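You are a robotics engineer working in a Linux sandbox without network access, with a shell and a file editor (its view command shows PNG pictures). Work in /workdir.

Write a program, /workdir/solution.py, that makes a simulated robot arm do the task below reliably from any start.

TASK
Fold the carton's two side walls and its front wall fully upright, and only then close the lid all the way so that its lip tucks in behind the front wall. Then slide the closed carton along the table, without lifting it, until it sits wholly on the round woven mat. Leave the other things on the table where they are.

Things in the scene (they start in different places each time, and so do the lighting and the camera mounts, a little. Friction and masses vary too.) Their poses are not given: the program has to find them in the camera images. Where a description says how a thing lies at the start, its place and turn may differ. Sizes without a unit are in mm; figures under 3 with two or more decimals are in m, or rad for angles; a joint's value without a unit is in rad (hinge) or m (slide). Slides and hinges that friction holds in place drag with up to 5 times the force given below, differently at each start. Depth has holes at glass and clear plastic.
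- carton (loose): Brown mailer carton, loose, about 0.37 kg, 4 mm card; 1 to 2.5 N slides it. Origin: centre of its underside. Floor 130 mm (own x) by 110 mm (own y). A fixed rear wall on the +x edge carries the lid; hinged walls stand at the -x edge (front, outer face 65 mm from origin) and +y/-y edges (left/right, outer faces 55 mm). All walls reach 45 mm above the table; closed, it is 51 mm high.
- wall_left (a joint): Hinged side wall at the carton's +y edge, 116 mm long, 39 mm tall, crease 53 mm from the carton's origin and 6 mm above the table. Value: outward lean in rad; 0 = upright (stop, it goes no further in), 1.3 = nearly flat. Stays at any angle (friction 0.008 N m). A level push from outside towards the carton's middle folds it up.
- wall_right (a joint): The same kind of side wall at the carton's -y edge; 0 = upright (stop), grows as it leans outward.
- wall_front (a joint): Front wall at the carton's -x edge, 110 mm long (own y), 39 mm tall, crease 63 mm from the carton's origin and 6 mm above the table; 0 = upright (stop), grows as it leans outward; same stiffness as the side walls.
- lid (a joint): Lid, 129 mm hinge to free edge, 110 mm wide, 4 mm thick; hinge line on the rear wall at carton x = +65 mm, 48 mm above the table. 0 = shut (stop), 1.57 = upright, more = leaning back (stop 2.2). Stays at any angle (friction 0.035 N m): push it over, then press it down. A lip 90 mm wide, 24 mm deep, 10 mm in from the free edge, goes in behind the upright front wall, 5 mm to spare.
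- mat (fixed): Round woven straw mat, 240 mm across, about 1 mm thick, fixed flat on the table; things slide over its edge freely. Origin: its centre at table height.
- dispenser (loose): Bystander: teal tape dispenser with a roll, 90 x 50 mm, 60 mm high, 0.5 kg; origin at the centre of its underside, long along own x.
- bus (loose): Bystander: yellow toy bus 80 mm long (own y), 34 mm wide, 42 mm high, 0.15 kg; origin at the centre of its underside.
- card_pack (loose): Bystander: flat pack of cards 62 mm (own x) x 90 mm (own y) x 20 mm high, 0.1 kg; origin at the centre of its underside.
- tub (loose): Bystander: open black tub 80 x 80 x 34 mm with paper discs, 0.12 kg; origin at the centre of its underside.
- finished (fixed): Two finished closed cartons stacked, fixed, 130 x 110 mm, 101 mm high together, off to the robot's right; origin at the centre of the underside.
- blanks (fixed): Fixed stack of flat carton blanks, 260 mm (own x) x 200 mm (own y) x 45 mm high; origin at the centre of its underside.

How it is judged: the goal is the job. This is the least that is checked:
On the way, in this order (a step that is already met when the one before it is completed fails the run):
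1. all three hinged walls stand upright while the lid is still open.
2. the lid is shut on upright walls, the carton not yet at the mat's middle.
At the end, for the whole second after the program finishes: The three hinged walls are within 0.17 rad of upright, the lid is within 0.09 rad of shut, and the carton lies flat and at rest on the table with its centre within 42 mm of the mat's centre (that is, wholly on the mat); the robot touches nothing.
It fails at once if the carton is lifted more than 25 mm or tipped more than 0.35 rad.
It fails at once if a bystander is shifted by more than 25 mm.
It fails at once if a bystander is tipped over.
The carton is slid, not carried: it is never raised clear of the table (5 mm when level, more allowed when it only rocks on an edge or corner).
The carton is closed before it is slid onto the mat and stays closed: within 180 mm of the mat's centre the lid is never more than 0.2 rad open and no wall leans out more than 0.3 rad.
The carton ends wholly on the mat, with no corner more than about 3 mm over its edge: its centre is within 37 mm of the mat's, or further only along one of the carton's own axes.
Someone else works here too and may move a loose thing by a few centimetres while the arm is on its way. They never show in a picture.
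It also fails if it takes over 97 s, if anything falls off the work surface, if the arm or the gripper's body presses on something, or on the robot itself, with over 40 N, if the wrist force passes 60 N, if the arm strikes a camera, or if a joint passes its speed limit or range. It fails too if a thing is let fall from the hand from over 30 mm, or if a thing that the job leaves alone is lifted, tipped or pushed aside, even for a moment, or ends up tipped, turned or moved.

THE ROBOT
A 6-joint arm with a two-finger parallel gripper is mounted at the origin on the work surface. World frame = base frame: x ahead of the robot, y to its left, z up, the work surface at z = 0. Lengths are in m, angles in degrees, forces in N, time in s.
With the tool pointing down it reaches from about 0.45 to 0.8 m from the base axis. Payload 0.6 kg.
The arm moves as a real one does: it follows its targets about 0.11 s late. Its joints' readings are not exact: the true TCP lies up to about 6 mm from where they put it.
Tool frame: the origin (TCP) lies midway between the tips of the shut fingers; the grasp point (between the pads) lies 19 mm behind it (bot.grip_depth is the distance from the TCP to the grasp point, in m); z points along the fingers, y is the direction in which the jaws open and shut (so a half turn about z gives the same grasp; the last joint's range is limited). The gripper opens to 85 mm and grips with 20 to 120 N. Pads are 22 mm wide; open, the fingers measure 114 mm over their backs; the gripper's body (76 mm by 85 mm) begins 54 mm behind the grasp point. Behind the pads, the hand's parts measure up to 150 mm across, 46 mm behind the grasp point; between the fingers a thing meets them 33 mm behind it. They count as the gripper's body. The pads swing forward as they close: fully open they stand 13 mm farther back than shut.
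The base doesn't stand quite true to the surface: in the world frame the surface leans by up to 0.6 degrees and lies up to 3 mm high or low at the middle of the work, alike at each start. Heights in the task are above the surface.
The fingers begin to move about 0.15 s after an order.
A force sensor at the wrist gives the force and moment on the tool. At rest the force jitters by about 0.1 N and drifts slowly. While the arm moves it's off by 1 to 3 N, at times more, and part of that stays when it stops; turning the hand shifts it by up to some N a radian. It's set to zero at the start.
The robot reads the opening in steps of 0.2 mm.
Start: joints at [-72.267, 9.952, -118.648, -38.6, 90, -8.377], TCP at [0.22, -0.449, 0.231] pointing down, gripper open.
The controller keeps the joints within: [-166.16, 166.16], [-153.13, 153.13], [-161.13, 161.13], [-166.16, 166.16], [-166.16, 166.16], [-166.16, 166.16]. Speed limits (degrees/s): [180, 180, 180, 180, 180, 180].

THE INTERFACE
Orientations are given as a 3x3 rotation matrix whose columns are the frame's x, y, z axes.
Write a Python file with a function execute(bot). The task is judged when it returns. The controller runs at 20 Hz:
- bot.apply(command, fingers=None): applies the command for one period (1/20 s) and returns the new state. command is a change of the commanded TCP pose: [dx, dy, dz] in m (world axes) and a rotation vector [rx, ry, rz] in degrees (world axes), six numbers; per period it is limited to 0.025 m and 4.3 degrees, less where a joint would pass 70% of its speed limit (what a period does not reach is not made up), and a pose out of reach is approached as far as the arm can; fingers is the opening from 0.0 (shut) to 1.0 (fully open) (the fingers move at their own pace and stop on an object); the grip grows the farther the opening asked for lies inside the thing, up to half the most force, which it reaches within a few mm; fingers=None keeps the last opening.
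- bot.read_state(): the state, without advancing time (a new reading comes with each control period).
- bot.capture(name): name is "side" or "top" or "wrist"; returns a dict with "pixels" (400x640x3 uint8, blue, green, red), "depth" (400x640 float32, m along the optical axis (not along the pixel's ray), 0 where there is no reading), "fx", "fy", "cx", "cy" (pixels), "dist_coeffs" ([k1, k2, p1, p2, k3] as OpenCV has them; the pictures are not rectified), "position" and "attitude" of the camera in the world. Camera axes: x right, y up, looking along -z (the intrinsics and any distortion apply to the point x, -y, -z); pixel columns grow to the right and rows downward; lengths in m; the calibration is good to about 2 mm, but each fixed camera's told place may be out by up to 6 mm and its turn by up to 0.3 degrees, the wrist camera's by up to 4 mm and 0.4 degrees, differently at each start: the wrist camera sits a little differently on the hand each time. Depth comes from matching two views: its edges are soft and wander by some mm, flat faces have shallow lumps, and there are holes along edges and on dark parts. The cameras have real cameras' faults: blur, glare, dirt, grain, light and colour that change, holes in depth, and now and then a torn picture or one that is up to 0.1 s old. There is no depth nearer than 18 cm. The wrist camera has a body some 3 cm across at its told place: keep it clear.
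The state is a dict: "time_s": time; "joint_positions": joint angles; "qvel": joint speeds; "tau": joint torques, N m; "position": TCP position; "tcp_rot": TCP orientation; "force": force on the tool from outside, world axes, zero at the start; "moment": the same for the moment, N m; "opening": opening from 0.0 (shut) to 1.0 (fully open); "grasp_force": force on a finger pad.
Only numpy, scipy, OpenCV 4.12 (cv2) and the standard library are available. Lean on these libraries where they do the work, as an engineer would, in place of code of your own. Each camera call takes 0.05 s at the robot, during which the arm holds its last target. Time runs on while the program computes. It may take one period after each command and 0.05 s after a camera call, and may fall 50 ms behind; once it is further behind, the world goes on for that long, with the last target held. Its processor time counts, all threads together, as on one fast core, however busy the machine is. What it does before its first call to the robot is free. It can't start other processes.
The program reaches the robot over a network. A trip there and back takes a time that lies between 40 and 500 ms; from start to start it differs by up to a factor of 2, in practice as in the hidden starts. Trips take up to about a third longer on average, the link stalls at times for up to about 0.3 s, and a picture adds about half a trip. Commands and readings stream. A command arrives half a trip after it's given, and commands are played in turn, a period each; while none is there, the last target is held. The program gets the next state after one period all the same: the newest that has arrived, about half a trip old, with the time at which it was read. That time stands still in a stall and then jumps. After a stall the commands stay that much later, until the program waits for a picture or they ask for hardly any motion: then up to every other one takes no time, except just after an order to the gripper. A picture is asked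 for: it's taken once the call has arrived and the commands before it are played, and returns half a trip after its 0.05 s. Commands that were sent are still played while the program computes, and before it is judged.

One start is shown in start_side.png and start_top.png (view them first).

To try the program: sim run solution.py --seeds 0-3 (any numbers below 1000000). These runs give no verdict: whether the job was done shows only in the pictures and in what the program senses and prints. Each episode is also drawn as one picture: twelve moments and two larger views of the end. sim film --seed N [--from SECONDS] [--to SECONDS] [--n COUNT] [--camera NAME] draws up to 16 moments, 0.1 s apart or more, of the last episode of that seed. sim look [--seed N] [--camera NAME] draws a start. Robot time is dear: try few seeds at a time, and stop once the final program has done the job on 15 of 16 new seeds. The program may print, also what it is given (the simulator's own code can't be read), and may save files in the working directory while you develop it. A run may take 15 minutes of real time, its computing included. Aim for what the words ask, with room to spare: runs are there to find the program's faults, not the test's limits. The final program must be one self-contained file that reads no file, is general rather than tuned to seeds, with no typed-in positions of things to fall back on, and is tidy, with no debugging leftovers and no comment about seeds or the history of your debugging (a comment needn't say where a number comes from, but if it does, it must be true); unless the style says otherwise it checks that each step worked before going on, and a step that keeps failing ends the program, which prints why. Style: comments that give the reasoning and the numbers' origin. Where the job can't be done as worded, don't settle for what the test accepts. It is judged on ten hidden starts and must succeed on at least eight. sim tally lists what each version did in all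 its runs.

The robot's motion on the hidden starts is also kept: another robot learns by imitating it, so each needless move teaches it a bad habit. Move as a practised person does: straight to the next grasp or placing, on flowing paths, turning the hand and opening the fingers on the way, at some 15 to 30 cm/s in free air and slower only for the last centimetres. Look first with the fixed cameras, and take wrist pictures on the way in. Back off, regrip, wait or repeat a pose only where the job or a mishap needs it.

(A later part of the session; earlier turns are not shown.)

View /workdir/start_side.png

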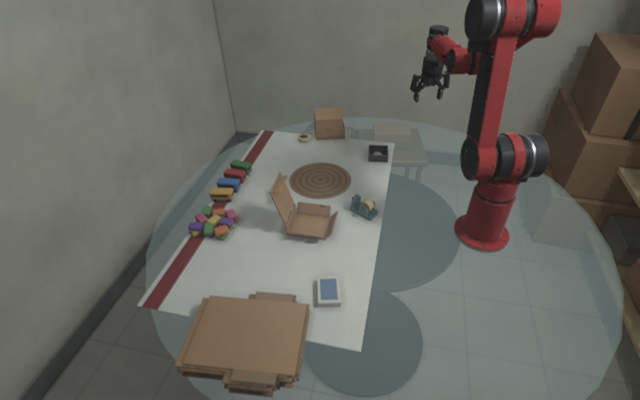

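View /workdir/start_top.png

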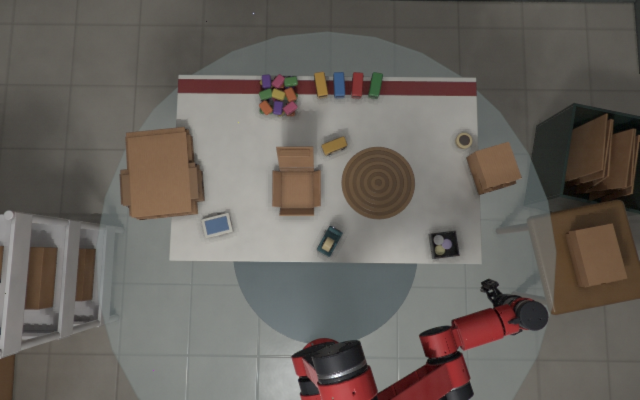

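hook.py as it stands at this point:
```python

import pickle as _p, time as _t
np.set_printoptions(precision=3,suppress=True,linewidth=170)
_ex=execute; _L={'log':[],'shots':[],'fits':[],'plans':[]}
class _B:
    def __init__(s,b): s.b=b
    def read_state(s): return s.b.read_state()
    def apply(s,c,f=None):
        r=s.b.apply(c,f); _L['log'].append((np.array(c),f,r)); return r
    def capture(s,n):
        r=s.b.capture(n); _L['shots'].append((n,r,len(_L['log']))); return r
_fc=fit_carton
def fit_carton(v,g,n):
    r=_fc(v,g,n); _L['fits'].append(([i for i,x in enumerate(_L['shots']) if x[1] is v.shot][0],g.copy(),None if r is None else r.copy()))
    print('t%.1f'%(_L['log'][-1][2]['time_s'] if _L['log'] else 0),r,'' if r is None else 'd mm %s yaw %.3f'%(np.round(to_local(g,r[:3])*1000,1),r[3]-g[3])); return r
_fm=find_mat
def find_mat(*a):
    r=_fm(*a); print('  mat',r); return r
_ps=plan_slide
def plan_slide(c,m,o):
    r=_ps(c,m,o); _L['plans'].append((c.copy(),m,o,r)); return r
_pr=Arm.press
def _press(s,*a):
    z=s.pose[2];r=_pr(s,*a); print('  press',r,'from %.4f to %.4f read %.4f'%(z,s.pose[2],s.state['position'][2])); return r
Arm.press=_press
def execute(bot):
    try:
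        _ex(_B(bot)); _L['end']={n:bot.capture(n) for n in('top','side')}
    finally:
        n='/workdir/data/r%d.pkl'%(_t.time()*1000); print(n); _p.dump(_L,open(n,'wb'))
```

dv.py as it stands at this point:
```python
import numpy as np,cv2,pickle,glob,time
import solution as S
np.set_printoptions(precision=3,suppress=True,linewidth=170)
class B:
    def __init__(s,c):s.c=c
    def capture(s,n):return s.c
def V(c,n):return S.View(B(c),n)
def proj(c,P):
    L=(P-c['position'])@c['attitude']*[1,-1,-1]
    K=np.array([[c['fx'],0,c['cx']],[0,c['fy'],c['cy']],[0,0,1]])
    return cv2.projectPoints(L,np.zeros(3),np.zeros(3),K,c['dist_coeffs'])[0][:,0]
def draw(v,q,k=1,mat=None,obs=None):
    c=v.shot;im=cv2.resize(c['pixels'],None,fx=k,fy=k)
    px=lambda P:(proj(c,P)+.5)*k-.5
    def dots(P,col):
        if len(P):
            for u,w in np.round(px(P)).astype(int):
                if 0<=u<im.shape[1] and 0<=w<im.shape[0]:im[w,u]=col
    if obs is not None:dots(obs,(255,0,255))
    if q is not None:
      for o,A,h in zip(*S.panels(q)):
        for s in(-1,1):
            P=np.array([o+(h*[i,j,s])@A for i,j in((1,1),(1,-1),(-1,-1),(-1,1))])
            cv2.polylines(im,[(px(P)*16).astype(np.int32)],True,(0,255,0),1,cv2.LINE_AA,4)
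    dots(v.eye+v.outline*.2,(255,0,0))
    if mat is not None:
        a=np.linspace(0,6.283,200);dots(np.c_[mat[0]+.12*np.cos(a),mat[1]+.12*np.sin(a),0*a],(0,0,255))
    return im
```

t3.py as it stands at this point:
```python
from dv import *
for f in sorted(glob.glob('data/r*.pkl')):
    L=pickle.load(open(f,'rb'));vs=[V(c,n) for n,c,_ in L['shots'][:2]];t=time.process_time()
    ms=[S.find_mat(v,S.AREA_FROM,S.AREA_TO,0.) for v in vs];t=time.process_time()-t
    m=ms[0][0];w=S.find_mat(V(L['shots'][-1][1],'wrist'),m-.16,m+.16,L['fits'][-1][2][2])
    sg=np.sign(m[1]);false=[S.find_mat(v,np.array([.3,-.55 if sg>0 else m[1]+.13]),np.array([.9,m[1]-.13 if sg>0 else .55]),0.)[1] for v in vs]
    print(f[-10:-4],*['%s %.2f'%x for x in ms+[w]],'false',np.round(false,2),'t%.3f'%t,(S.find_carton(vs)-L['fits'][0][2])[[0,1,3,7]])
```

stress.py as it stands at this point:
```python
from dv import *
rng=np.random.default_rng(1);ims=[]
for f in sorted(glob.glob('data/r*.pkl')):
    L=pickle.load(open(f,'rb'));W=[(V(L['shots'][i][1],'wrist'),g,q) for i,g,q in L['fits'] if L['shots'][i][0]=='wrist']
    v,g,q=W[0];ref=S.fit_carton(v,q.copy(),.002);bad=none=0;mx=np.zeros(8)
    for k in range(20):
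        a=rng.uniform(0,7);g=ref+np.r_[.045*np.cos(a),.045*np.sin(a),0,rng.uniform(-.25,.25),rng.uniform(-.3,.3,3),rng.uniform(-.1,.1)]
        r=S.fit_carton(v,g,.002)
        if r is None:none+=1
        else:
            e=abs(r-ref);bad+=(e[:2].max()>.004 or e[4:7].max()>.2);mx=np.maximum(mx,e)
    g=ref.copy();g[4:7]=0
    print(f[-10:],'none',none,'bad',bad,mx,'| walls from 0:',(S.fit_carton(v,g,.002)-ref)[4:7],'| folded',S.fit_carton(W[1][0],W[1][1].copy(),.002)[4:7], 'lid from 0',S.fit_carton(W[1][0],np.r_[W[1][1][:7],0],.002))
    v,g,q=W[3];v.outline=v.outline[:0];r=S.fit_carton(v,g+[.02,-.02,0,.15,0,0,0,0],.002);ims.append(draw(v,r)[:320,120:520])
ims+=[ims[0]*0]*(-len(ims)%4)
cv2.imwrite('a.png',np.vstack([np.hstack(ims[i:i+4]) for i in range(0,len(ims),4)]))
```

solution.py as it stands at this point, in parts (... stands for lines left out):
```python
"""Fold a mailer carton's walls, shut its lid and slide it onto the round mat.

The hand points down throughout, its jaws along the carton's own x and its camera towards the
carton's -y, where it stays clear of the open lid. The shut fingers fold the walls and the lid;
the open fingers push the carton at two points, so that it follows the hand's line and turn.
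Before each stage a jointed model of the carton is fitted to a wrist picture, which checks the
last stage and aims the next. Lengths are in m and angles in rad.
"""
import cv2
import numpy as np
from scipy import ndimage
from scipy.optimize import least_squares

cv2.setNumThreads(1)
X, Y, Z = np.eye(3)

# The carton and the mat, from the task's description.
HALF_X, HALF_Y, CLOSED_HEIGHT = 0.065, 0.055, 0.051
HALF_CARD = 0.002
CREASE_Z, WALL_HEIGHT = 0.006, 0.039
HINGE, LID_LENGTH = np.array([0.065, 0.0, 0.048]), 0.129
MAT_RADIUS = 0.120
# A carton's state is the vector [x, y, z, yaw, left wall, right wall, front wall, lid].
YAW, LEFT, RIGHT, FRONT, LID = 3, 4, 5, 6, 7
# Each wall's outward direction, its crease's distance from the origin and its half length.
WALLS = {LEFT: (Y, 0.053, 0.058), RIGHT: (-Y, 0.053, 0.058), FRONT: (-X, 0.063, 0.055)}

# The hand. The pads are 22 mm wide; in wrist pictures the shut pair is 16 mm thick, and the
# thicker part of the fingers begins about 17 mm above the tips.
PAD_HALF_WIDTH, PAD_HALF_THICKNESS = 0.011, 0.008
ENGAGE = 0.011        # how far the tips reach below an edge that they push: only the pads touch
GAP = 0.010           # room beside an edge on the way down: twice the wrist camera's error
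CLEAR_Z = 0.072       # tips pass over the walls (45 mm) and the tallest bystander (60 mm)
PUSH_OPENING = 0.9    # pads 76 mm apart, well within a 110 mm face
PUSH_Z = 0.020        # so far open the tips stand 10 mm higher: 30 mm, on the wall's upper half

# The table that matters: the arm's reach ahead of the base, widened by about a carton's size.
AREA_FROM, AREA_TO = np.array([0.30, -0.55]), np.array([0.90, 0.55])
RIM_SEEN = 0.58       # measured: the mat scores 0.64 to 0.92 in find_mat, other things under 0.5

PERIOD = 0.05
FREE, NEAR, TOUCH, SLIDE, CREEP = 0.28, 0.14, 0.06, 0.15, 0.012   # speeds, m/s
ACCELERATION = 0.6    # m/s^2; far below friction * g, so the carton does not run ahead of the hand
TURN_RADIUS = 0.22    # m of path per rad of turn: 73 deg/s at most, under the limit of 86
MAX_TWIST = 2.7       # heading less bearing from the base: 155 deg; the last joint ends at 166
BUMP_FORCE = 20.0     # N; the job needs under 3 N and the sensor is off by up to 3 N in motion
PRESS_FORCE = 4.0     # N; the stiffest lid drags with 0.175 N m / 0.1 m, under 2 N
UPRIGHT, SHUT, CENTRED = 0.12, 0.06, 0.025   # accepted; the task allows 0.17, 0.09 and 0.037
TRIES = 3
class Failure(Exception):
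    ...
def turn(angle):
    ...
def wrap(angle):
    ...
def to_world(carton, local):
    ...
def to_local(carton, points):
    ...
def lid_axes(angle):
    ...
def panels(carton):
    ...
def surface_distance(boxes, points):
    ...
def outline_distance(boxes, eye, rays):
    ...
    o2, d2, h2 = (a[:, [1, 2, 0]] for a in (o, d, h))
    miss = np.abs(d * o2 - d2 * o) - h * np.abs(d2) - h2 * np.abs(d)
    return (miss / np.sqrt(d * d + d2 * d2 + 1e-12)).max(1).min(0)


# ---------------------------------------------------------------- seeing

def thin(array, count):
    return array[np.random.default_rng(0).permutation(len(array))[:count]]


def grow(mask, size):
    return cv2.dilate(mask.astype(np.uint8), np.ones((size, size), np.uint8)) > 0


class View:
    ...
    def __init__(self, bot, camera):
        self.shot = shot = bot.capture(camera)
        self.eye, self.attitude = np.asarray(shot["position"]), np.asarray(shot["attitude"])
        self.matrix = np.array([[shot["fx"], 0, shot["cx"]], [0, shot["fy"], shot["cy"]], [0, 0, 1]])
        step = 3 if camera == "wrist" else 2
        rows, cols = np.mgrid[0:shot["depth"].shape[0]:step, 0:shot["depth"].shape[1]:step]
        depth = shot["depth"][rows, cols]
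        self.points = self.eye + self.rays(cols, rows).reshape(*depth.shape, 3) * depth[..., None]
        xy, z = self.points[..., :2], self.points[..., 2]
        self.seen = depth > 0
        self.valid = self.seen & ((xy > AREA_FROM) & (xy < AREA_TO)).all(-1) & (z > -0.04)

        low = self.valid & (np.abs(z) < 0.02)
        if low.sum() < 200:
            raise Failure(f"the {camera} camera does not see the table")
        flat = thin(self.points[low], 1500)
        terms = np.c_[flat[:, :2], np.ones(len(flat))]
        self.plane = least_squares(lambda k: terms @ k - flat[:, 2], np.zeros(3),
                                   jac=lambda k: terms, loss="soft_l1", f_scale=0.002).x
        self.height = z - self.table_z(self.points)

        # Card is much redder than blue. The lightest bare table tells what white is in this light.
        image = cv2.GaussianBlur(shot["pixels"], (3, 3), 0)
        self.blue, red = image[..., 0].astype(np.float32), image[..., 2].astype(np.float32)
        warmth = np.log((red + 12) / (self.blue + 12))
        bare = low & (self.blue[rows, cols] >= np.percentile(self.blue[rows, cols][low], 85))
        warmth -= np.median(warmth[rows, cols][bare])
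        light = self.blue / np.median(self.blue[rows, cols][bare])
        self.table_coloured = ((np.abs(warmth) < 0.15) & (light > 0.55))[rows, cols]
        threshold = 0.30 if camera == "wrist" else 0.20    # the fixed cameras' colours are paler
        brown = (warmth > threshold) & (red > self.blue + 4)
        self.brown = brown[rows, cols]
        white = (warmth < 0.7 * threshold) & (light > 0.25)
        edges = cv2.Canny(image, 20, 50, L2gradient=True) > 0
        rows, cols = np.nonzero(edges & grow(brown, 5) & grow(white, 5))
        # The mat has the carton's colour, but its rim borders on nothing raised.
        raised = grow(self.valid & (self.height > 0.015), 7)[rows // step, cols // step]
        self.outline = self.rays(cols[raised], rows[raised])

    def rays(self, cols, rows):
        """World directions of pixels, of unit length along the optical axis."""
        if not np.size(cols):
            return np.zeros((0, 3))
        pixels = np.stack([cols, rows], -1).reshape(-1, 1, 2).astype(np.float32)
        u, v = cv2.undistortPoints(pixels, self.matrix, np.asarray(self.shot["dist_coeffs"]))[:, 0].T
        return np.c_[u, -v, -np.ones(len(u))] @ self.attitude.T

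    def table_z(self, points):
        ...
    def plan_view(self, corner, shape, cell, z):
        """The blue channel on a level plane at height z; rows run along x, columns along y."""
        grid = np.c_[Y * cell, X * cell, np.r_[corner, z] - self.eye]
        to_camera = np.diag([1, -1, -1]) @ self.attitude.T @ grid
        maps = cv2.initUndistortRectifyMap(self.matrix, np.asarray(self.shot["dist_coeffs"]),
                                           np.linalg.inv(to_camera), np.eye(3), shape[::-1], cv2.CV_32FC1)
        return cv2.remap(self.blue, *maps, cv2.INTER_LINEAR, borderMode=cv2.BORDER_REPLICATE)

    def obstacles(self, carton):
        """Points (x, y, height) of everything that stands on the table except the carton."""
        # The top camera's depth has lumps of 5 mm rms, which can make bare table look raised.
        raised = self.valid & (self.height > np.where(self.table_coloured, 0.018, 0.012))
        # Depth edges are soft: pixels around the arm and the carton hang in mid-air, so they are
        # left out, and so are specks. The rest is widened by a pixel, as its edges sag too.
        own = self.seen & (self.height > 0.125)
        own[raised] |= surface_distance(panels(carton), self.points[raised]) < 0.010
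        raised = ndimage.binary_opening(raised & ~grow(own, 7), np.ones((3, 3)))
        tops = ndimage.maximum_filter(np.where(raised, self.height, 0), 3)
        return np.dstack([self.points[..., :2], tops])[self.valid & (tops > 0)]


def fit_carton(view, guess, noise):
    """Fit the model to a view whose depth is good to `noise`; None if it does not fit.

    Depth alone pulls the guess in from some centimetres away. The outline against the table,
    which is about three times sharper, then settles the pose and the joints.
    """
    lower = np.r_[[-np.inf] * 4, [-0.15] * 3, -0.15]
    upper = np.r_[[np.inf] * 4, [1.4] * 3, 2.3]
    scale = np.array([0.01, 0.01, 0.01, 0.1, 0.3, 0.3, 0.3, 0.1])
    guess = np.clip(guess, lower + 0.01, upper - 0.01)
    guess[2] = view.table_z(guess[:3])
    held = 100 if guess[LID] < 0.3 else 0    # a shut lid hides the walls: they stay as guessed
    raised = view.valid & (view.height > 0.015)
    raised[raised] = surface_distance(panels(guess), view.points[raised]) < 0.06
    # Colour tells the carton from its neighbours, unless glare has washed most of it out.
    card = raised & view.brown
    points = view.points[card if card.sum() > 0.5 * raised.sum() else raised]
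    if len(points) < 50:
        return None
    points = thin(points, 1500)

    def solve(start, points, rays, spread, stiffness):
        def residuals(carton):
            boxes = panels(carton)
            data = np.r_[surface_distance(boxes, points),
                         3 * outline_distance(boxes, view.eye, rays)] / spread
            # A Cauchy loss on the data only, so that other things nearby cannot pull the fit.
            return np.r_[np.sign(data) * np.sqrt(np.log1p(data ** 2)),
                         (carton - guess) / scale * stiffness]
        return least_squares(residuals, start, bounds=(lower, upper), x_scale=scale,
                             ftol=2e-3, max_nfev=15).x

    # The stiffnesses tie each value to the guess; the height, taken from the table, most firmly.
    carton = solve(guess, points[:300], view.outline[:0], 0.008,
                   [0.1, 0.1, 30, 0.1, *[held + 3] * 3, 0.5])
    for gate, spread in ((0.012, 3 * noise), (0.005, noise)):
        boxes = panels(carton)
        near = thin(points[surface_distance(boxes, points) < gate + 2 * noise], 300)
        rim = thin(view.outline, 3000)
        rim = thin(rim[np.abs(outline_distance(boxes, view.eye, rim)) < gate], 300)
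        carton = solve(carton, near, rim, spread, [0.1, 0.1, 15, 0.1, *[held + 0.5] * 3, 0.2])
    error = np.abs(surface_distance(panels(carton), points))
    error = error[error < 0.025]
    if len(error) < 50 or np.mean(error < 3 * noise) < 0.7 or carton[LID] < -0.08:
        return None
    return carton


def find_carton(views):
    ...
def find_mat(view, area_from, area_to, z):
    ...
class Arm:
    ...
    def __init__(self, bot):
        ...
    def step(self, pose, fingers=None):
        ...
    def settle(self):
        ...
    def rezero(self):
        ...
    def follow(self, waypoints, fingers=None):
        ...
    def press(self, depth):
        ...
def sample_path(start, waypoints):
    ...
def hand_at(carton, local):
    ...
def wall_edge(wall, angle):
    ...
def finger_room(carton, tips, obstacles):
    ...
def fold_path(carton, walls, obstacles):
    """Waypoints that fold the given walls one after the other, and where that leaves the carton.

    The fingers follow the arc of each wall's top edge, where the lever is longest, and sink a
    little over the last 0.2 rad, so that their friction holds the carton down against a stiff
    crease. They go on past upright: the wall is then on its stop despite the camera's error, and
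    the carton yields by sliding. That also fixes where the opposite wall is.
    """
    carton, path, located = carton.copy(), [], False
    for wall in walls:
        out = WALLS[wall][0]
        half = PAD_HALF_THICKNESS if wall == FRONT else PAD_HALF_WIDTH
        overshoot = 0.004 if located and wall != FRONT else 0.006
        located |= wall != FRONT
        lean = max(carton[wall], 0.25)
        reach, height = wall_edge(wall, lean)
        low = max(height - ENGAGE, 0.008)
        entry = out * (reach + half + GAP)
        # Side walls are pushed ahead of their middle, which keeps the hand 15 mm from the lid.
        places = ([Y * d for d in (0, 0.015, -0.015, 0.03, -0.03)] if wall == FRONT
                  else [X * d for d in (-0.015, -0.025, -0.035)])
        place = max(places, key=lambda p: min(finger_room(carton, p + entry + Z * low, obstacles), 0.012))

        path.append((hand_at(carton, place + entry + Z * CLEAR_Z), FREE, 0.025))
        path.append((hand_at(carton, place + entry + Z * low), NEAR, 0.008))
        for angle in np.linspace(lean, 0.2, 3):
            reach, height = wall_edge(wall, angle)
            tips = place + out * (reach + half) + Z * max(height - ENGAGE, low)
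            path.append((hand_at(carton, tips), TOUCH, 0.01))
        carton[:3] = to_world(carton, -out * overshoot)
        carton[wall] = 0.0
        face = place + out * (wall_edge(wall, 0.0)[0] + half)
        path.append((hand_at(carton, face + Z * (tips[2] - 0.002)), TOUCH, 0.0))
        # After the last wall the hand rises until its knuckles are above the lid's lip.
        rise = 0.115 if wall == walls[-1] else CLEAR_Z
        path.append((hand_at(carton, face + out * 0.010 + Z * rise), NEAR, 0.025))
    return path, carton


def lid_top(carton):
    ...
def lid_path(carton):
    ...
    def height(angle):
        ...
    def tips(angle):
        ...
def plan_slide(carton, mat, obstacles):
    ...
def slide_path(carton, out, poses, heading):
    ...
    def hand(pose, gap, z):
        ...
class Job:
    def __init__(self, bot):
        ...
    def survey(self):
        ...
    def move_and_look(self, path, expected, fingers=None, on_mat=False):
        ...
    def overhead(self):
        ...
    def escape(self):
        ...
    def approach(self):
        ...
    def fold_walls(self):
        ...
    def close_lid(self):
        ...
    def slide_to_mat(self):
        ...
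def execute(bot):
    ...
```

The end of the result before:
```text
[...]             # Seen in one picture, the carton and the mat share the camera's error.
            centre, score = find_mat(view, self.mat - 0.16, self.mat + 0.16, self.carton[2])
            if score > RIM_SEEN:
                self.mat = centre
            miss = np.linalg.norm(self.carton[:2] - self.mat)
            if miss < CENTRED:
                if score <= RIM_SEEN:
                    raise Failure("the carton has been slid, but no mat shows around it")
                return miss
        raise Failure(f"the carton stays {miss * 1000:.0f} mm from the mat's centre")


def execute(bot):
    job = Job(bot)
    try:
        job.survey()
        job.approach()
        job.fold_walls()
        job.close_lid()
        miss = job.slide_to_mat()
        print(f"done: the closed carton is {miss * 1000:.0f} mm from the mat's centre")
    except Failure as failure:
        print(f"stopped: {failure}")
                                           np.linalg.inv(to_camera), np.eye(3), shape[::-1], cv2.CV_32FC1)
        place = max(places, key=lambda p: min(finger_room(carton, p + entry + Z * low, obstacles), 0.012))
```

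```bash
cd /workdir; python3 - <<'E'
s=open('solution.py').read()
def rep(a,b):
    global s
    assert s.count(a)==1,a
    s=s.replace(a,b)
rep("HALF_X, HALF_Y, CLOSED_HEIGHT = 0.065, 0.055, 0.051","HALF_X, HALF_Y = 0.065, 0.055")
rep("        lean = max(carton[wall], 0.25)\n","        lean = max(carton[wall], 0.4)    # a wall in deep shade can look straighter than it is\n")
rep("which is about three times sharper, then","which is sharper and counts threefold, then")
rep("way down: twice the","way down: about twice the")
rep("which keeps the hand 15 mm from the lid.","which keeps the knuckles off the lid.")
rep("tips stand 10 mm higher: 30 mm, on the wall's upper half","tips stand about 10 mm higher, on the wall's upper half")
rep("has lumps of 5 mm rms, which","is off by about 5 mm rms, which")
rep("""        place = max(places, key=lambda p: min(finger_room(carton, p + entry + Z * low, obstacles), 0.012))
""","""        rooms = [finger_room(carton, place + entry + Z * low, obstacles) for place in places]
        place = places[np.minimum(rooms, 0.012).argmax()]    # the first with 12 mm, else the roomiest
""")
rep("""        maps = cv2.initUndistortRectifyMap(self.matrix, np.asarray(self.shot["dist_coeffs"]),
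                                           np.linalg.inv(to_camera), np.eye(3), shape[::-1], cv2.CV_32FC1)
""","""        maps = cv2.initUndistortRectifyMap(self.matrix, self.distortion, np.linalg.inv(to_camera),
                                           np.eye(3), shape[::-1], cv2.CV_32FC1)
""")
rep("""np.asarray(self.shot["dist_coeffs"]))[:, 0].T""","""self.distortion)[:, 0].T""")
rep("        self.shot = shot = bot.capture(camera)\n","        shot = bot.capture(camera)\n")
rep("        step = 3 if camera","        self.distortion = np.asarray(shot[\"dist_coeffs\"])\n        step = 3 if camera")
rep('''The hand points down throughout, its jaws along the carton's own x and its camera towards the
carton's -y, where it stays clear of the open lid. The shut fingers fold the walls and the lid;
the open fingers push the carton at two points, so that it follows the hand's line and turn.
''','''The hand points down throughout. Its shut fingers fold the walls and the lid, with the jaws along
the carton's own x and the camera towards the carton's -y, where it stays clear of the open lid.
The open fingers then push the carton at two points, so that it follows the hand's line and turn.
''')
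rep("def thin(array, count):\n",'def thin(array, count):\n    """At most `count` of the rows, in a shuffled order."""\n')
open('solution.py','w').write(s)
s=open('hook.py').read()
rep("if x[1] is v.shot","if np.array_equal(x[1]['position'],v.eye)");rep("][0],g.copy()","][-1],g.copy()");open('hook.py','w').write(s)
s=open('dv.py').read();rep("def V(c,n):return S.View(B(c),n)","def V(c,n):\n    v=S.View(B(c),n);v.shot=c;return v");open('dv.py','w').write(s)
E
cat > fault.py <<'E'
_n={'f':0,'l':0,'s':0}
_fp,_lp,_pl=fold_path,lid_path,plan_slide
def fold_path(c,w,o):
    _n['f']+=1
    if _n['f']==1:
        p,e=_fp(c,w[:2],o); e[LEFT:LID]=0; return p,e
    return _fp(c,w,o)
def lid_path(c):
    _n['l']+=1; p=_lp(c)
    return p[:-3] if _n['l']==1 else p
def plan_slide(c,m,o):
    _n['s']+=1
    return _pl(c,m+([.02,.035] if _n['s']==1 else [0,0]),o)
E
cat solution.py hook.py > dbg.py; cat dbg.py fault.py > dbgf.py; sim run dbg.py --seeds 11 | grep -v drawn;  sim run dbgf.py --seeds 14-15
```

```text
seed 11: ran (26.3 s, 0.12 s of it while the program computed)
  peaks (forces smoothed over 0.04 s; joint_speed as a share of its limit): {'wrist_N': 11.92, 'joint_speed': 0.38}
  printed:
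    t0.0 [ 0.447  0.259  0.002 -0.328  0.582  0.413  0.426  1.872] d mm [ -9.6 -18.9   2.3] yaw 0.093
      mat (array([ 0.522, -0.136]), np.float32(0.83526796))
    t4.7 [ 0.452  0.266 -0.008 -0.334  0.5    0.449  0.505  1.894] d mm [ 2.6  8.2 -7.6] yaw -0.006
    t13.0 [ 0.461  0.27  -0.007 -0.34  -0.015  0.043  0.036  1.871] d mm [2.2 4.2 0.9] yaw -0.006
      press None from 0.0438 to 0.0430 read 0.0455
    t18.0 [ 0.459  0.27  -0.007 -0.346 -0.015  0.03   0.034  0.009] d mm [-2.1 -0.3 -0.2] yaw -0.005
    t24.3 [ 0.519 -0.129 -0.003  0.06  -0.015  0.03   0.034  0.009] d mm [-2.2  7.5  3.7] yaw 0.006
      mat (array([ 0.524, -0.128]), np.float32(0.8753644))
    done: the closed carton is 5 mm from the mat's centre
    /workdir/data/r1799218672649.pkl
1 run
seed 14: ran (34.27 s, 0.11 s of it while the program computed)
  peaks (forces smoothed over 0.04 s; joint_speed as a share of its limit): {'wrist_N': 13.62, 'joint_speed': 0.38}
  printed:
    t0.0 [ 0.633 -0.099  0.005  0.222  0.48   0.573  0.287  1.868] d mm [-7.8  3.3  5.2] yaw -0.021
      mat (array([0.567, 0.161]), np.float32(0.8883661))
    t3.7 [ 0.633 -0.1   -0.004  0.215  0.538  0.617  0.346  1.88 ] d mm [ 0.4 -1.  -3.5] yaw -0.007
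    t9.4 [ 0.642 -0.098 -0.004  0.219 -0.011  0.618  0.097  1.875] d mm [ 2.8  5.6 -0.1] yaw 0.004
    t13.5 [ 0.642 -0.09  -0.002  0.182 -0.01   0.055  0.07   1.865] d mm [2.2 2.3 1.2] yaw -0.037
      press None from 0.0814 to 0.0731 read 0.0753
    t19.5 [ 0.639 -0.09  -0.002  0.177 -0.01   0.045  0.07   0.268] d mm [-3.5  0.4  0.1] yaw -0.005
      press None from 0.0481 to 0.0457 read 0.0482
    t22.7 [ 0.64  -0.09  -0.004  0.182 -0.01   0.037  0.066  0.011] d mm [ 1.1 -0.2 -1.8] yaw 0.005
    t28.5 [ 0.586  0.198 -0.006  0.001 -0.01   0.037  0.066  0.003] d mm [-0.8  2.1 -1.7] yaw 0.019
      mat (array([0.566, 0.163]), np.float32(0.673026))
    t32.3 [ 0.572  0.169 -0.006  0.044 -0.01   0.037  0.066  0.004] d mm [6.4 5.6 0.3] yaw 0.043
      mat (array([0.565, 0.159]), np.float32(0.8176345))
    done: the closed carton is 12 mm from the mat's centre
    /workdir/data/r1799218704165.pkl
seed 15: ran (37.5 s, 0.29 s of it while the program computed)
  peaks (forces smoothed over 0.04 s; joint_speed as a share of its limit): {'wrist_N': 13.28, 'joint_speed': 0.39}
  printed:
    t0.0 [ 0.487  0.083  0.007 -0.624  0.695  0.582  0.545  1.822] d mm [-1.4 -1.5  6.6] yaw 0.002
      mat (array([ 0.552, -0.187]), np.float32(0.8763101))
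    t4.5 [ 0.49   0.079 -0.002 -0.624  0.672  0.609  0.655  1.84 ] d mm [ 4.8 -1.6 -2.3] yaw 0.000
    t10.9 [ 0.504  0.075 -0.002 -0.647  0.611  0.045  0.002  1.831] d mm [ 7.5 -0.6  0.6] yaw -0.023
    t15.0 [ 0.503  0.072 -0.002 -0.63  -0.021  0.011  0.025  1.819] d mm [1.2 2.5 0.1] yaw 0.017
      press None from 0.0816 to 0.0734 read 0.0755
    t20.8 [ 0.5    0.073 -0.001 -0.629 -0.021  0.012  0.025  0.295] d mm [-3.  -0.7  0.7] yaw 0.001
      press None from 0.0495 to 0.0448 read 0.0473
    t24.5 [ 0.501  0.073 -0.002 -0.63  -0.021  0.012  0.023  0.   ] d mm [ 0.6  0.3 -0.6] yaw -0.002
    t31.4 [ 0.573 -0.148 -0.    -1.334 -0.021  0.012  0.023  0.003] d mm [-3.4  1.6  1.4] yaw -0.004
      mat (array([ 0.557, -0.182]), np.float32(0.6725266))
    t35.2 [ 0.563 -0.179  0.    -1.313 -0.021  0.012  0.023  0.003] d mm [-1.3  6.8  0.3] yaw 0.021
      mat (array([ 0.556, -0.183]), np.float32(0.8199377))
    done: the closed carton is 8 mm from the mat's centre
    /workdir/data/r1799218705741.pkl
seed 14 drawn, picture: /workdir/pics/film_29_14.png
seed 15 drawn, picture: /workdir/pics/film_29_15.png
2 run
```

```bash
cd /workdir; python3 - <<'E'
from dv import *
ims=[]
for f,k in (('704165',2),('704165',3),('387915',2),('387085',2),('705741',3),('373537',2)):
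    L=pickle.load(open(glob.glob('data/r*%s.pkl'%f)[0],'rb'));i,g,q=L['fits'][k];c=L['shots'][i][1]
    u,v=proj(c,S.to_world(q,[[-.04,0,.045]]))[0].astype(int)
    im=c['pixels'][v-90:v+80,u-55:u+55]
    im=cv2.resize(((im/255.)**.6*255).astype(np.uint8),None,fx=5,fy=5,interpolation=cv2.INTER_CUBIC)
    cv2.putText(im,f+str(q[4:7]),(5,20),0,.6,(0,0,255),2);ims.append(im)
cv2.imwrite('b.png',np.vstack([np.hstack(ims[:3]),np.hstack(ims[3:])]))
E
```

View /workdir/b.png

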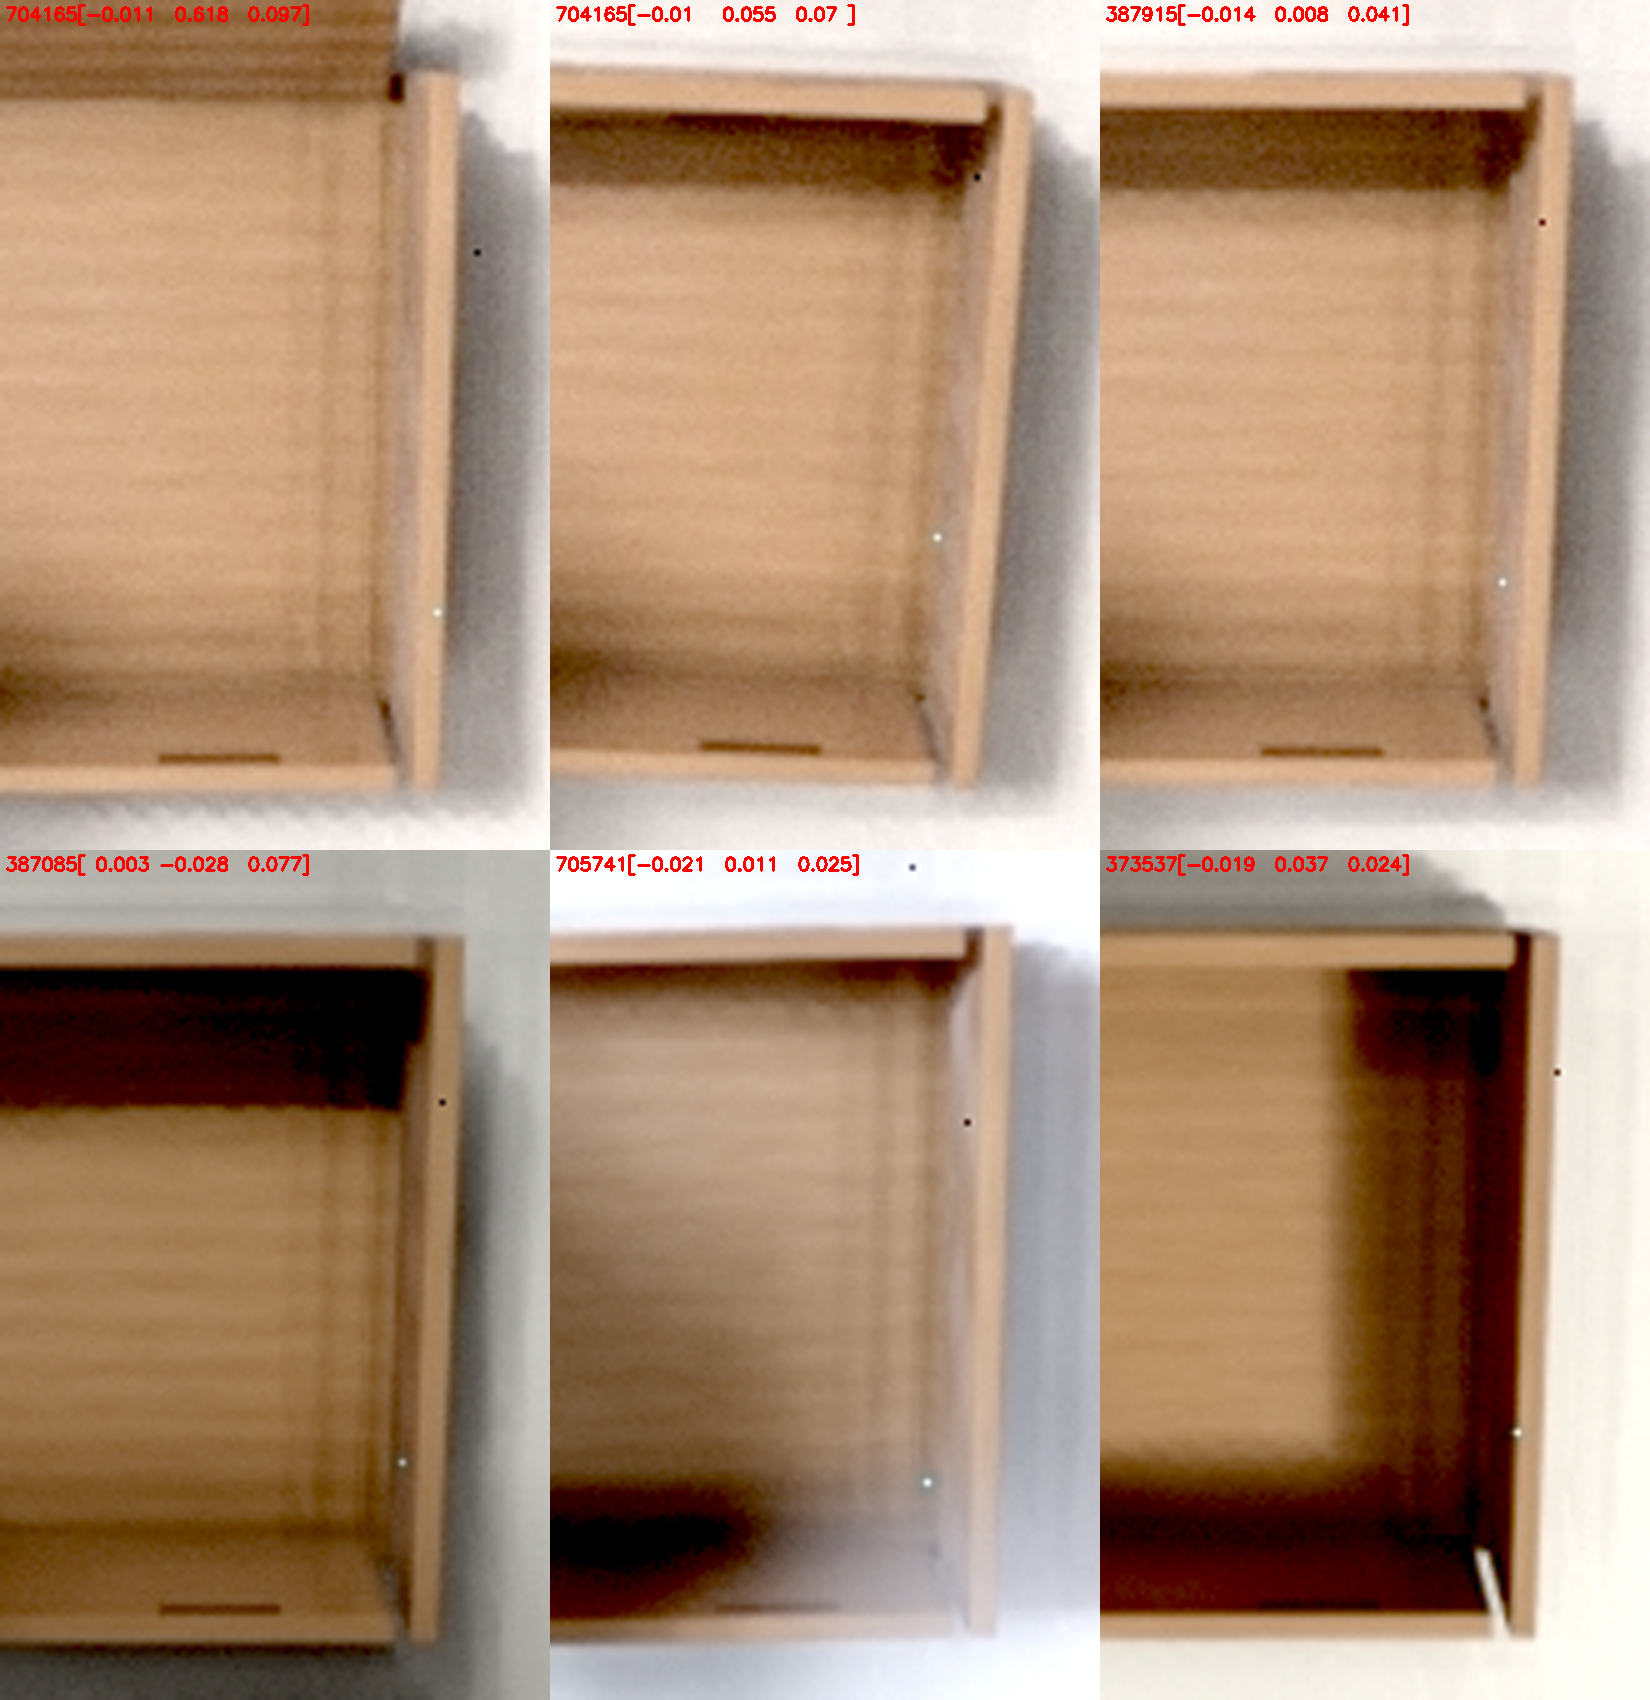

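```bash
cd /workdir; cat > t4.py <<'E'
from dv import *
import types
src=open('solution.py').read()
D=[]
for f in sorted(glob.glob('data/r*.pkl')):
    L=pickle.load(open(f,'rb'))
    for i,g,q in L['fits'][2:4]:
        if q[7]>1:D.append((f[-10:-4],L['shots'][i][1],g,q))
for name,reps in dict(base=[],w7=[('grow(white, 5)','grow(white, 7)')],dark=[('light > 0.25','light > 0.1')],canny=[('20, 50','12, 30')],
    r11=[('0.015), 7)[rows','0.015), 11)[rows')],thr=[('0.7 * threshold','threshold')],
    all=[('grow(white, 5)','grow(white, 7)'),('light > 0.25','light > 0.1'),('20, 50','12, 30')],
    all2=[('0.7 * threshold','threshold'),('light > 0.25','light > 0.1'),('20, 50','12, 30')]).items():
    s=src
    for a,b in reps:assert a in s;s=s.replace(a,b)
    M=types.ModuleType('m');exec(s,M.__dict__)
    R=np.array([M.fit_carton(M.View(B(c),'wrist'),g.copy(),.002)[4:7] for _,c,g,q in D]);R[R>.4]=np.nan
    print(name,np.nanmean(R,0),np.nanstd(R,0),np.nanmax(R,0),np.sort(R[:,2])[-5:])
E
OMP_NUM_THREADS=1 python3 t4.py
```

```text
base [-0.011  0.02   0.034] [0.006 0.026 0.021] [0.003 0.055 0.097] [0.037 0.043 0.07  0.077 0.097]
w7 [-0.013  0.018  0.029] [0.009 0.023 0.017] [-0.003  0.045  0.081] [0.037 0.038 0.04  0.048 0.081]
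dark [-0.011  0.019  0.033] [0.008 0.027 0.021] [0.012 0.054 0.088] [0.04  0.044 0.063 0.082 0.088]
canny [-0.011  0.02   0.031] [0.006 0.027 0.021] [-0.     0.055  0.096] [0.037 0.051 0.053 0.056 0.096]
r11 [-0.012  0.02   0.033] [0.008 0.026 0.022] [0.004 0.054 0.103] [0.044 0.051 0.056 0.069 0.103]
thr [-0.011  0.019  0.026] [0.009 0.025 0.013] [0.007 0.055 0.068] [0.032 0.033 0.034 0.05  0.068]
all [-0.011  0.019  0.023] [0.017 0.027 0.012] [0.052 0.054 0.043] [0.035 0.035 0.036 0.042 0.043]
all2 [-0.009  0.013  0.029] [0.015 0.03  0.015] [0.042 0.057 0.074] [0.036 0.043 0.046 0.049 0.074]
```

```bash
cd /workdir; sed -i 's/grow(white, 5)/grow(white, 7)/; s/(light > 0.25)$/(light > 0.1)    # the table, also in shadow/; s/Canny(image, 20, 50/Canny(image, 12, 30/' solution.py; OMP_NUM_THREADS=1 python3 t3.py | cut -c1-160 | tail -19; OMP_NUM_THREADS=1 python3 - <<'E'
s=open('stress.py').read().replace("sorted(glob.glob('data/r*.pkl'))","sorted(glob.glob('data/r*.pkl'))[:17]").replace(", 'lid from 0',S.fit_carton(W[1][0],np.r_[W[1][1][:7],0],.002)","")
exec(s)
E
sim run solution.py --seeds 100-107
```

```text
941289 [0.546 0.209] 0.89 [0.549 0.2  ] 0.87 [0.548 0.202] 0.82 false [0.37 0.38] t0.014 [-0.001 -0.     0.007  0.008]
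941316 [ 0.573 -0.136] 0.89 [ 0.564 -0.133] 0.78 [ 0.566 -0.131] 0.81 false [0.39 0.3 ] t0.014 [ 0.001  0.002 -0.01  -0.004]
084203 [0.567 0.185] 0.88 [0.57  0.188] 0.84 [0.563 0.187] 0.84 false [0.41 0.34] t0.013 [-0.     0.     0.     0.003]
084313 [ 0.552 -0.175] 0.89 [ 0.555 -0.166] 0.84 [ 0.554 -0.17 ] 0.82 false [0.46 0.43] t0.013 [-0.     0.     0.002  0.002]
084760 [ 0.564 -0.148] 0.90 [ 0.567 -0.142] 0.85 [ 0.554 -0.14 ] 0.89 false [0.37 0.34] t0.014 [-0.    -0.    -0.     0.003]
084922 [0.525 0.14 ] 0.88 [0.525 0.143] 0.88 [0.521 0.151] 0.92 false [0.49 0.45] t0.014 [ 0.    -0.     0.002 -0.004]
102103 [0.558 0.191] 0.89 [0.558 0.197] 0.86 [0.554 0.196] 0.87 false [0.47 0.39] t0.014 [ 0.     0.    -0.003 -0.001]
102611 [ 0.579 -0.16 ] 0.90 [ 0.582 -0.157] 0.86 [ 0.578 -0.149] 0.89 false [0.31 0.37] t0.014 [ 0.001 -0.    -0.002 -0.005]
372335 [ 0.522 -0.136] 0.84 [ 0.537 -0.139] 0.85 [ 0.521 -0.218] 0.19 false [0.41 0.38] t0.013 [ 0.    -0.     0.    -0.003]
372773 [0.579 0.152] 0.88 [0.57  0.167] 0.85 [0.569 0.157] 0.83 false [0.38 0.35] t0.014 [ 0.     0.    -0.002 -0.002]
373537 [ 0.549 -0.19 ] 0.89 [ 0.549 -0.178] 0.84 [ 0.551 -0.185] 0.84 false [0.46 0.28] t0.014 [ 0.    -0.     0.001 -0.001]
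373680 [ 0.573 -0.175] 0.90 [ 0.57  -0.184] 0.83 [ 0.572 -0.167] 0.88 false [0.37 0.41] t0.014 [-0.    -0.     0.001  0.   ]
387085 [0.537 0.2  ] 0.89 [0.537 0.2  ] 0.81 [0.533 0.205] 0.85 false [0.41 0.39] t0.014 [-0.    -0.     0.002  0.001]
387868 [0.579 0.194] 0.86 [0.567 0.191] 0.87 [0.566 0.196] 0.84 false [0.37 0.37] t0.014 [-0.  0.  0.  0.]
387915 [0.567 0.161] 0.89 [0.573 0.155] 0.85 [0.563 0.163] 0.84 false [0.42 0.44] t0.014 [ 0.     0.    -0.005 -0.005]
389261 [ 0.552 -0.187] 0.88 [ 0.552 -0.181] 0.64 [ 0.554 -0.188] 0.80 false [0.45 0.36] t0.014 [ 0.    -0.     0.001 -0.005]
672649 [ 0.522 -0.136] 0.84 [ 0.537 -0.139] 0.85 [ 0.524 -0.128] 0.88 false [0.41 0.38] t0.014 [ 0.    -0.    -0.001 -0.002]
704165 [0.567 0.161] 0.89 [0.573 0.155] 0.85 [0.566 0.16 ] 0.82 false [0.42 0.44] t0.014 [ 0.     0.    -0.005 -0.006]
705741 [ 0.552 -0.187] 0.88 [ 0.552 -0.181] 0.64 [ 0.557 -0.185] 0.82 false [0.45 0.36] t0.013 [ 0.    -0.     0.    -0.004]
941289.pkl none 0 bad 0 [0.    0.    0.    0.    0.001 0.003 0.003 0.003] | walls from 0: [-0. -0. -0.] | folded [-0.01   0.027  0.015]
941316.pkl none 0 bad 0 [0.    0.    0.    0.002 0.012 0.004 0.004 0.006] | walls from 0: [-0.005  0.004  0.003] | folded [-0.035  0.049  0.042]
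084203.pkl none 0 bad 0 [0.    0.    0.    0.    0.13  0.001 0.002 0.002] | walls from 0: [0.114 0.    0.001] | folded [-0.008 -0.044  0.022]
084313.pkl none 0 bad 0 [0.    0.    0.    0.    0.007 0.001 0.003 0.003] | walls from 0: [-0.001 -0.    -0.   ] | folded [-0.011  0.017  0.023]
084760.pkl none 0 bad 0 [0.    0.    0.001 0.    0.03  0.002 0.002 0.003] | walls from 0: [ 0.  0. -0.] | folded [-0.012  0.047  0.031]
084922.pkl none 1 bad 0 [0.    0.    0.001 0.    0.008 0.009 0.012 0.081] | walls from 0: [-0.003 -0.    -0.   ] | folded [-0.009  0.017  0.036]
102103.pkl none 0 bad 0 [0.    0.    0.001 0.003 0.042 0.012 0.017 0.006] | walls from 0: [ 0.005  0.006 -0.008] | folded [-0.002  0.018 -0.004]
102611.pkl none 0 bad 0 [0.    0.    0.    0.002 0.012 0.008 0.005 0.084] | walls from 0: [ 0.001 -0.     0.002] | folded [-0.01   0.036  0.02 ]
372335.pkl none 0 bad 0 [0.    0.    0.    0.    0.013 0.001 0.002 0.004] | walls from 0: [-0. -0. -0.] | folded [-0.023  0.028  0.029]
372773.pkl none 0 bad 0 [0.    0.    0.    0.001 0.006 0.002 0.002 0.004] | walls from 0: [-0.     0.001  0.001] | folded [-0.008  0.031  0.035]
373537.pkl none 0 bad 0 [0.    0.    0.    0.    0.019 0.003 0.003 0.003] | walls from 0: [-0. -0. -0.] | folded [-0.014 -0.014  0.023]
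373680.pkl none 0 bad 0 [0.    0.    0.    0.    0.006 0.001 0.004 0.003] | walls from 0: [-0. -0. -0.] | folded [-0.024  0.025  0.02 ]
387085.pkl none 0 bad 0 [0.    0.    0.001 0.    0.027 0.001 0.007 0.007] | walls from 0: [-0.003 -0.    -0.002] | folded [ 0.052 -0.027  0.018]
387868.pkl none 0 bad 0 [0.    0.    0.001 0.    0.03  0.014 0.003 0.004] | walls from 0: [ 0. -0. -0.] | folded [-0.003 -0.018  0.035]
387915.pkl none 0 bad 0 [0.001 0.    0.001 0.002 0.04  0.008 0.019 0.079] | walls from 0: [-0.006  0.004  0.   ] | folded [-0.014 -0.009  0.019]
389261.pkl none 0 bad 0 [0.    0.    0.    0.    0.004 0.003 0.004 0.002] | walls from 0: [ 0.002 -0.     0.004] | folded [-0.016  0.036  0.009]
672649.pkl none 0 bad 0 [0.    0.    0.    0.    0.011 0.001 0.003 0.004] | walls from 0: [-0. -0. -0.] | folded [-0.025  0.043  0.031]
seed 100: ran (26.66 s, 0.06 s of it while the program computed)
  peaks (forces smoothed over 0.04 s; joint_speed as a share of its limit): {'wrist_N': 12.23, 'joint_speed': 0.35}
  printed:
    done: the closed carton is 9 mm from the mat's centre
seed 101: ran (24.83 s, 0.06 s of it while the program computed)
  peaks (forces smoothed over 0.04 s; joint_speed as a share of its limit): {'wrist_N': 14.66, 'joint_speed': 0.33}
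  printed:
    done: the closed carton is 7 mm from the mat's centre
seed 102: ran (25.52 s)
  peaks (forces smoothed over 0.04 s; joint_speed as a share of its limit): {'wrist_N': 10.43, 'joint_speed': 0.33}; upsets: ['carton was moved 26 mm at 3.2 s']
  printed:
    done: the closed carton is 7 mm from the mat's centre
seed 103: ran (25.03 s, 0.05 s of it while the program computed)
  peaks (forces smoothed over 0.04 s; joint_speed as a share of its limit): {'wrist_N': 8.23, 'joint_speed': 0.31}; upsets: ['carton was moved 18 mm at 2.2 s']
  printed:
    done: the closed carton is 12 mm from the mat's centre
seed 104: ran (26.39 s, 0.14 s of it while the program computed)
  peaks (forces smoothed over 0.04 s; joint_speed as a share of its limit): {'wrist_N': 17.38, 'joint_speed': 0.4}
  printed:
    done: the closed carton is 7 mm from the mat's centre
seed 105: ran (25.6 s, 0.05 s of it while the program computed)
  peaks (forces smoothed over 0.04 s; joint_speed as a share of its limit): {'wrist_N': 13.96, 'joint_speed': 0.32}; upsets: ['carton was moved 29 mm at 3.6 s']
  printed:
    done: the closed carton is 14 mm from the mat's centre
seed 106: ran (24.72 s)
  peaks (forces smoothed over 0.04 s; joint_speed as a share of its limit): {'wrist_N': 21.21, 'joint_speed': 0.33}
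  printed:
    done: the closed carton is 4 mm from the mat's centre
seed 107: ran (24.56 s)
  peaks (forces smoothed over 0.04 s; joint_speed as a share of its limit): {'wrist_N': 15.37, 'joint_speed': 0.32}
  printed:
    done: the closed carton is 9 mm from the mat's centre
seed 100 drawn, picture: /workdir/pics/film_37_100.png
seed 101 drawn, picture: /workdir/pics/film_37_101.png
seed 102 drawn, picture: /workdir/pics/film_37_102.png
seed 103 drawn, picture: /workdir/pics/film_37_103.png
seed 104 drawn, picture: /workdir/pics/film_37_104.png
seed 105 drawn, picture: /workdir/pics/film_37_105.png
seed 106 drawn, picture: /workdir/pics/film_37_106.png
seed 107 drawn, picture: /workdir/pics/film_37_107.png
8 run
```

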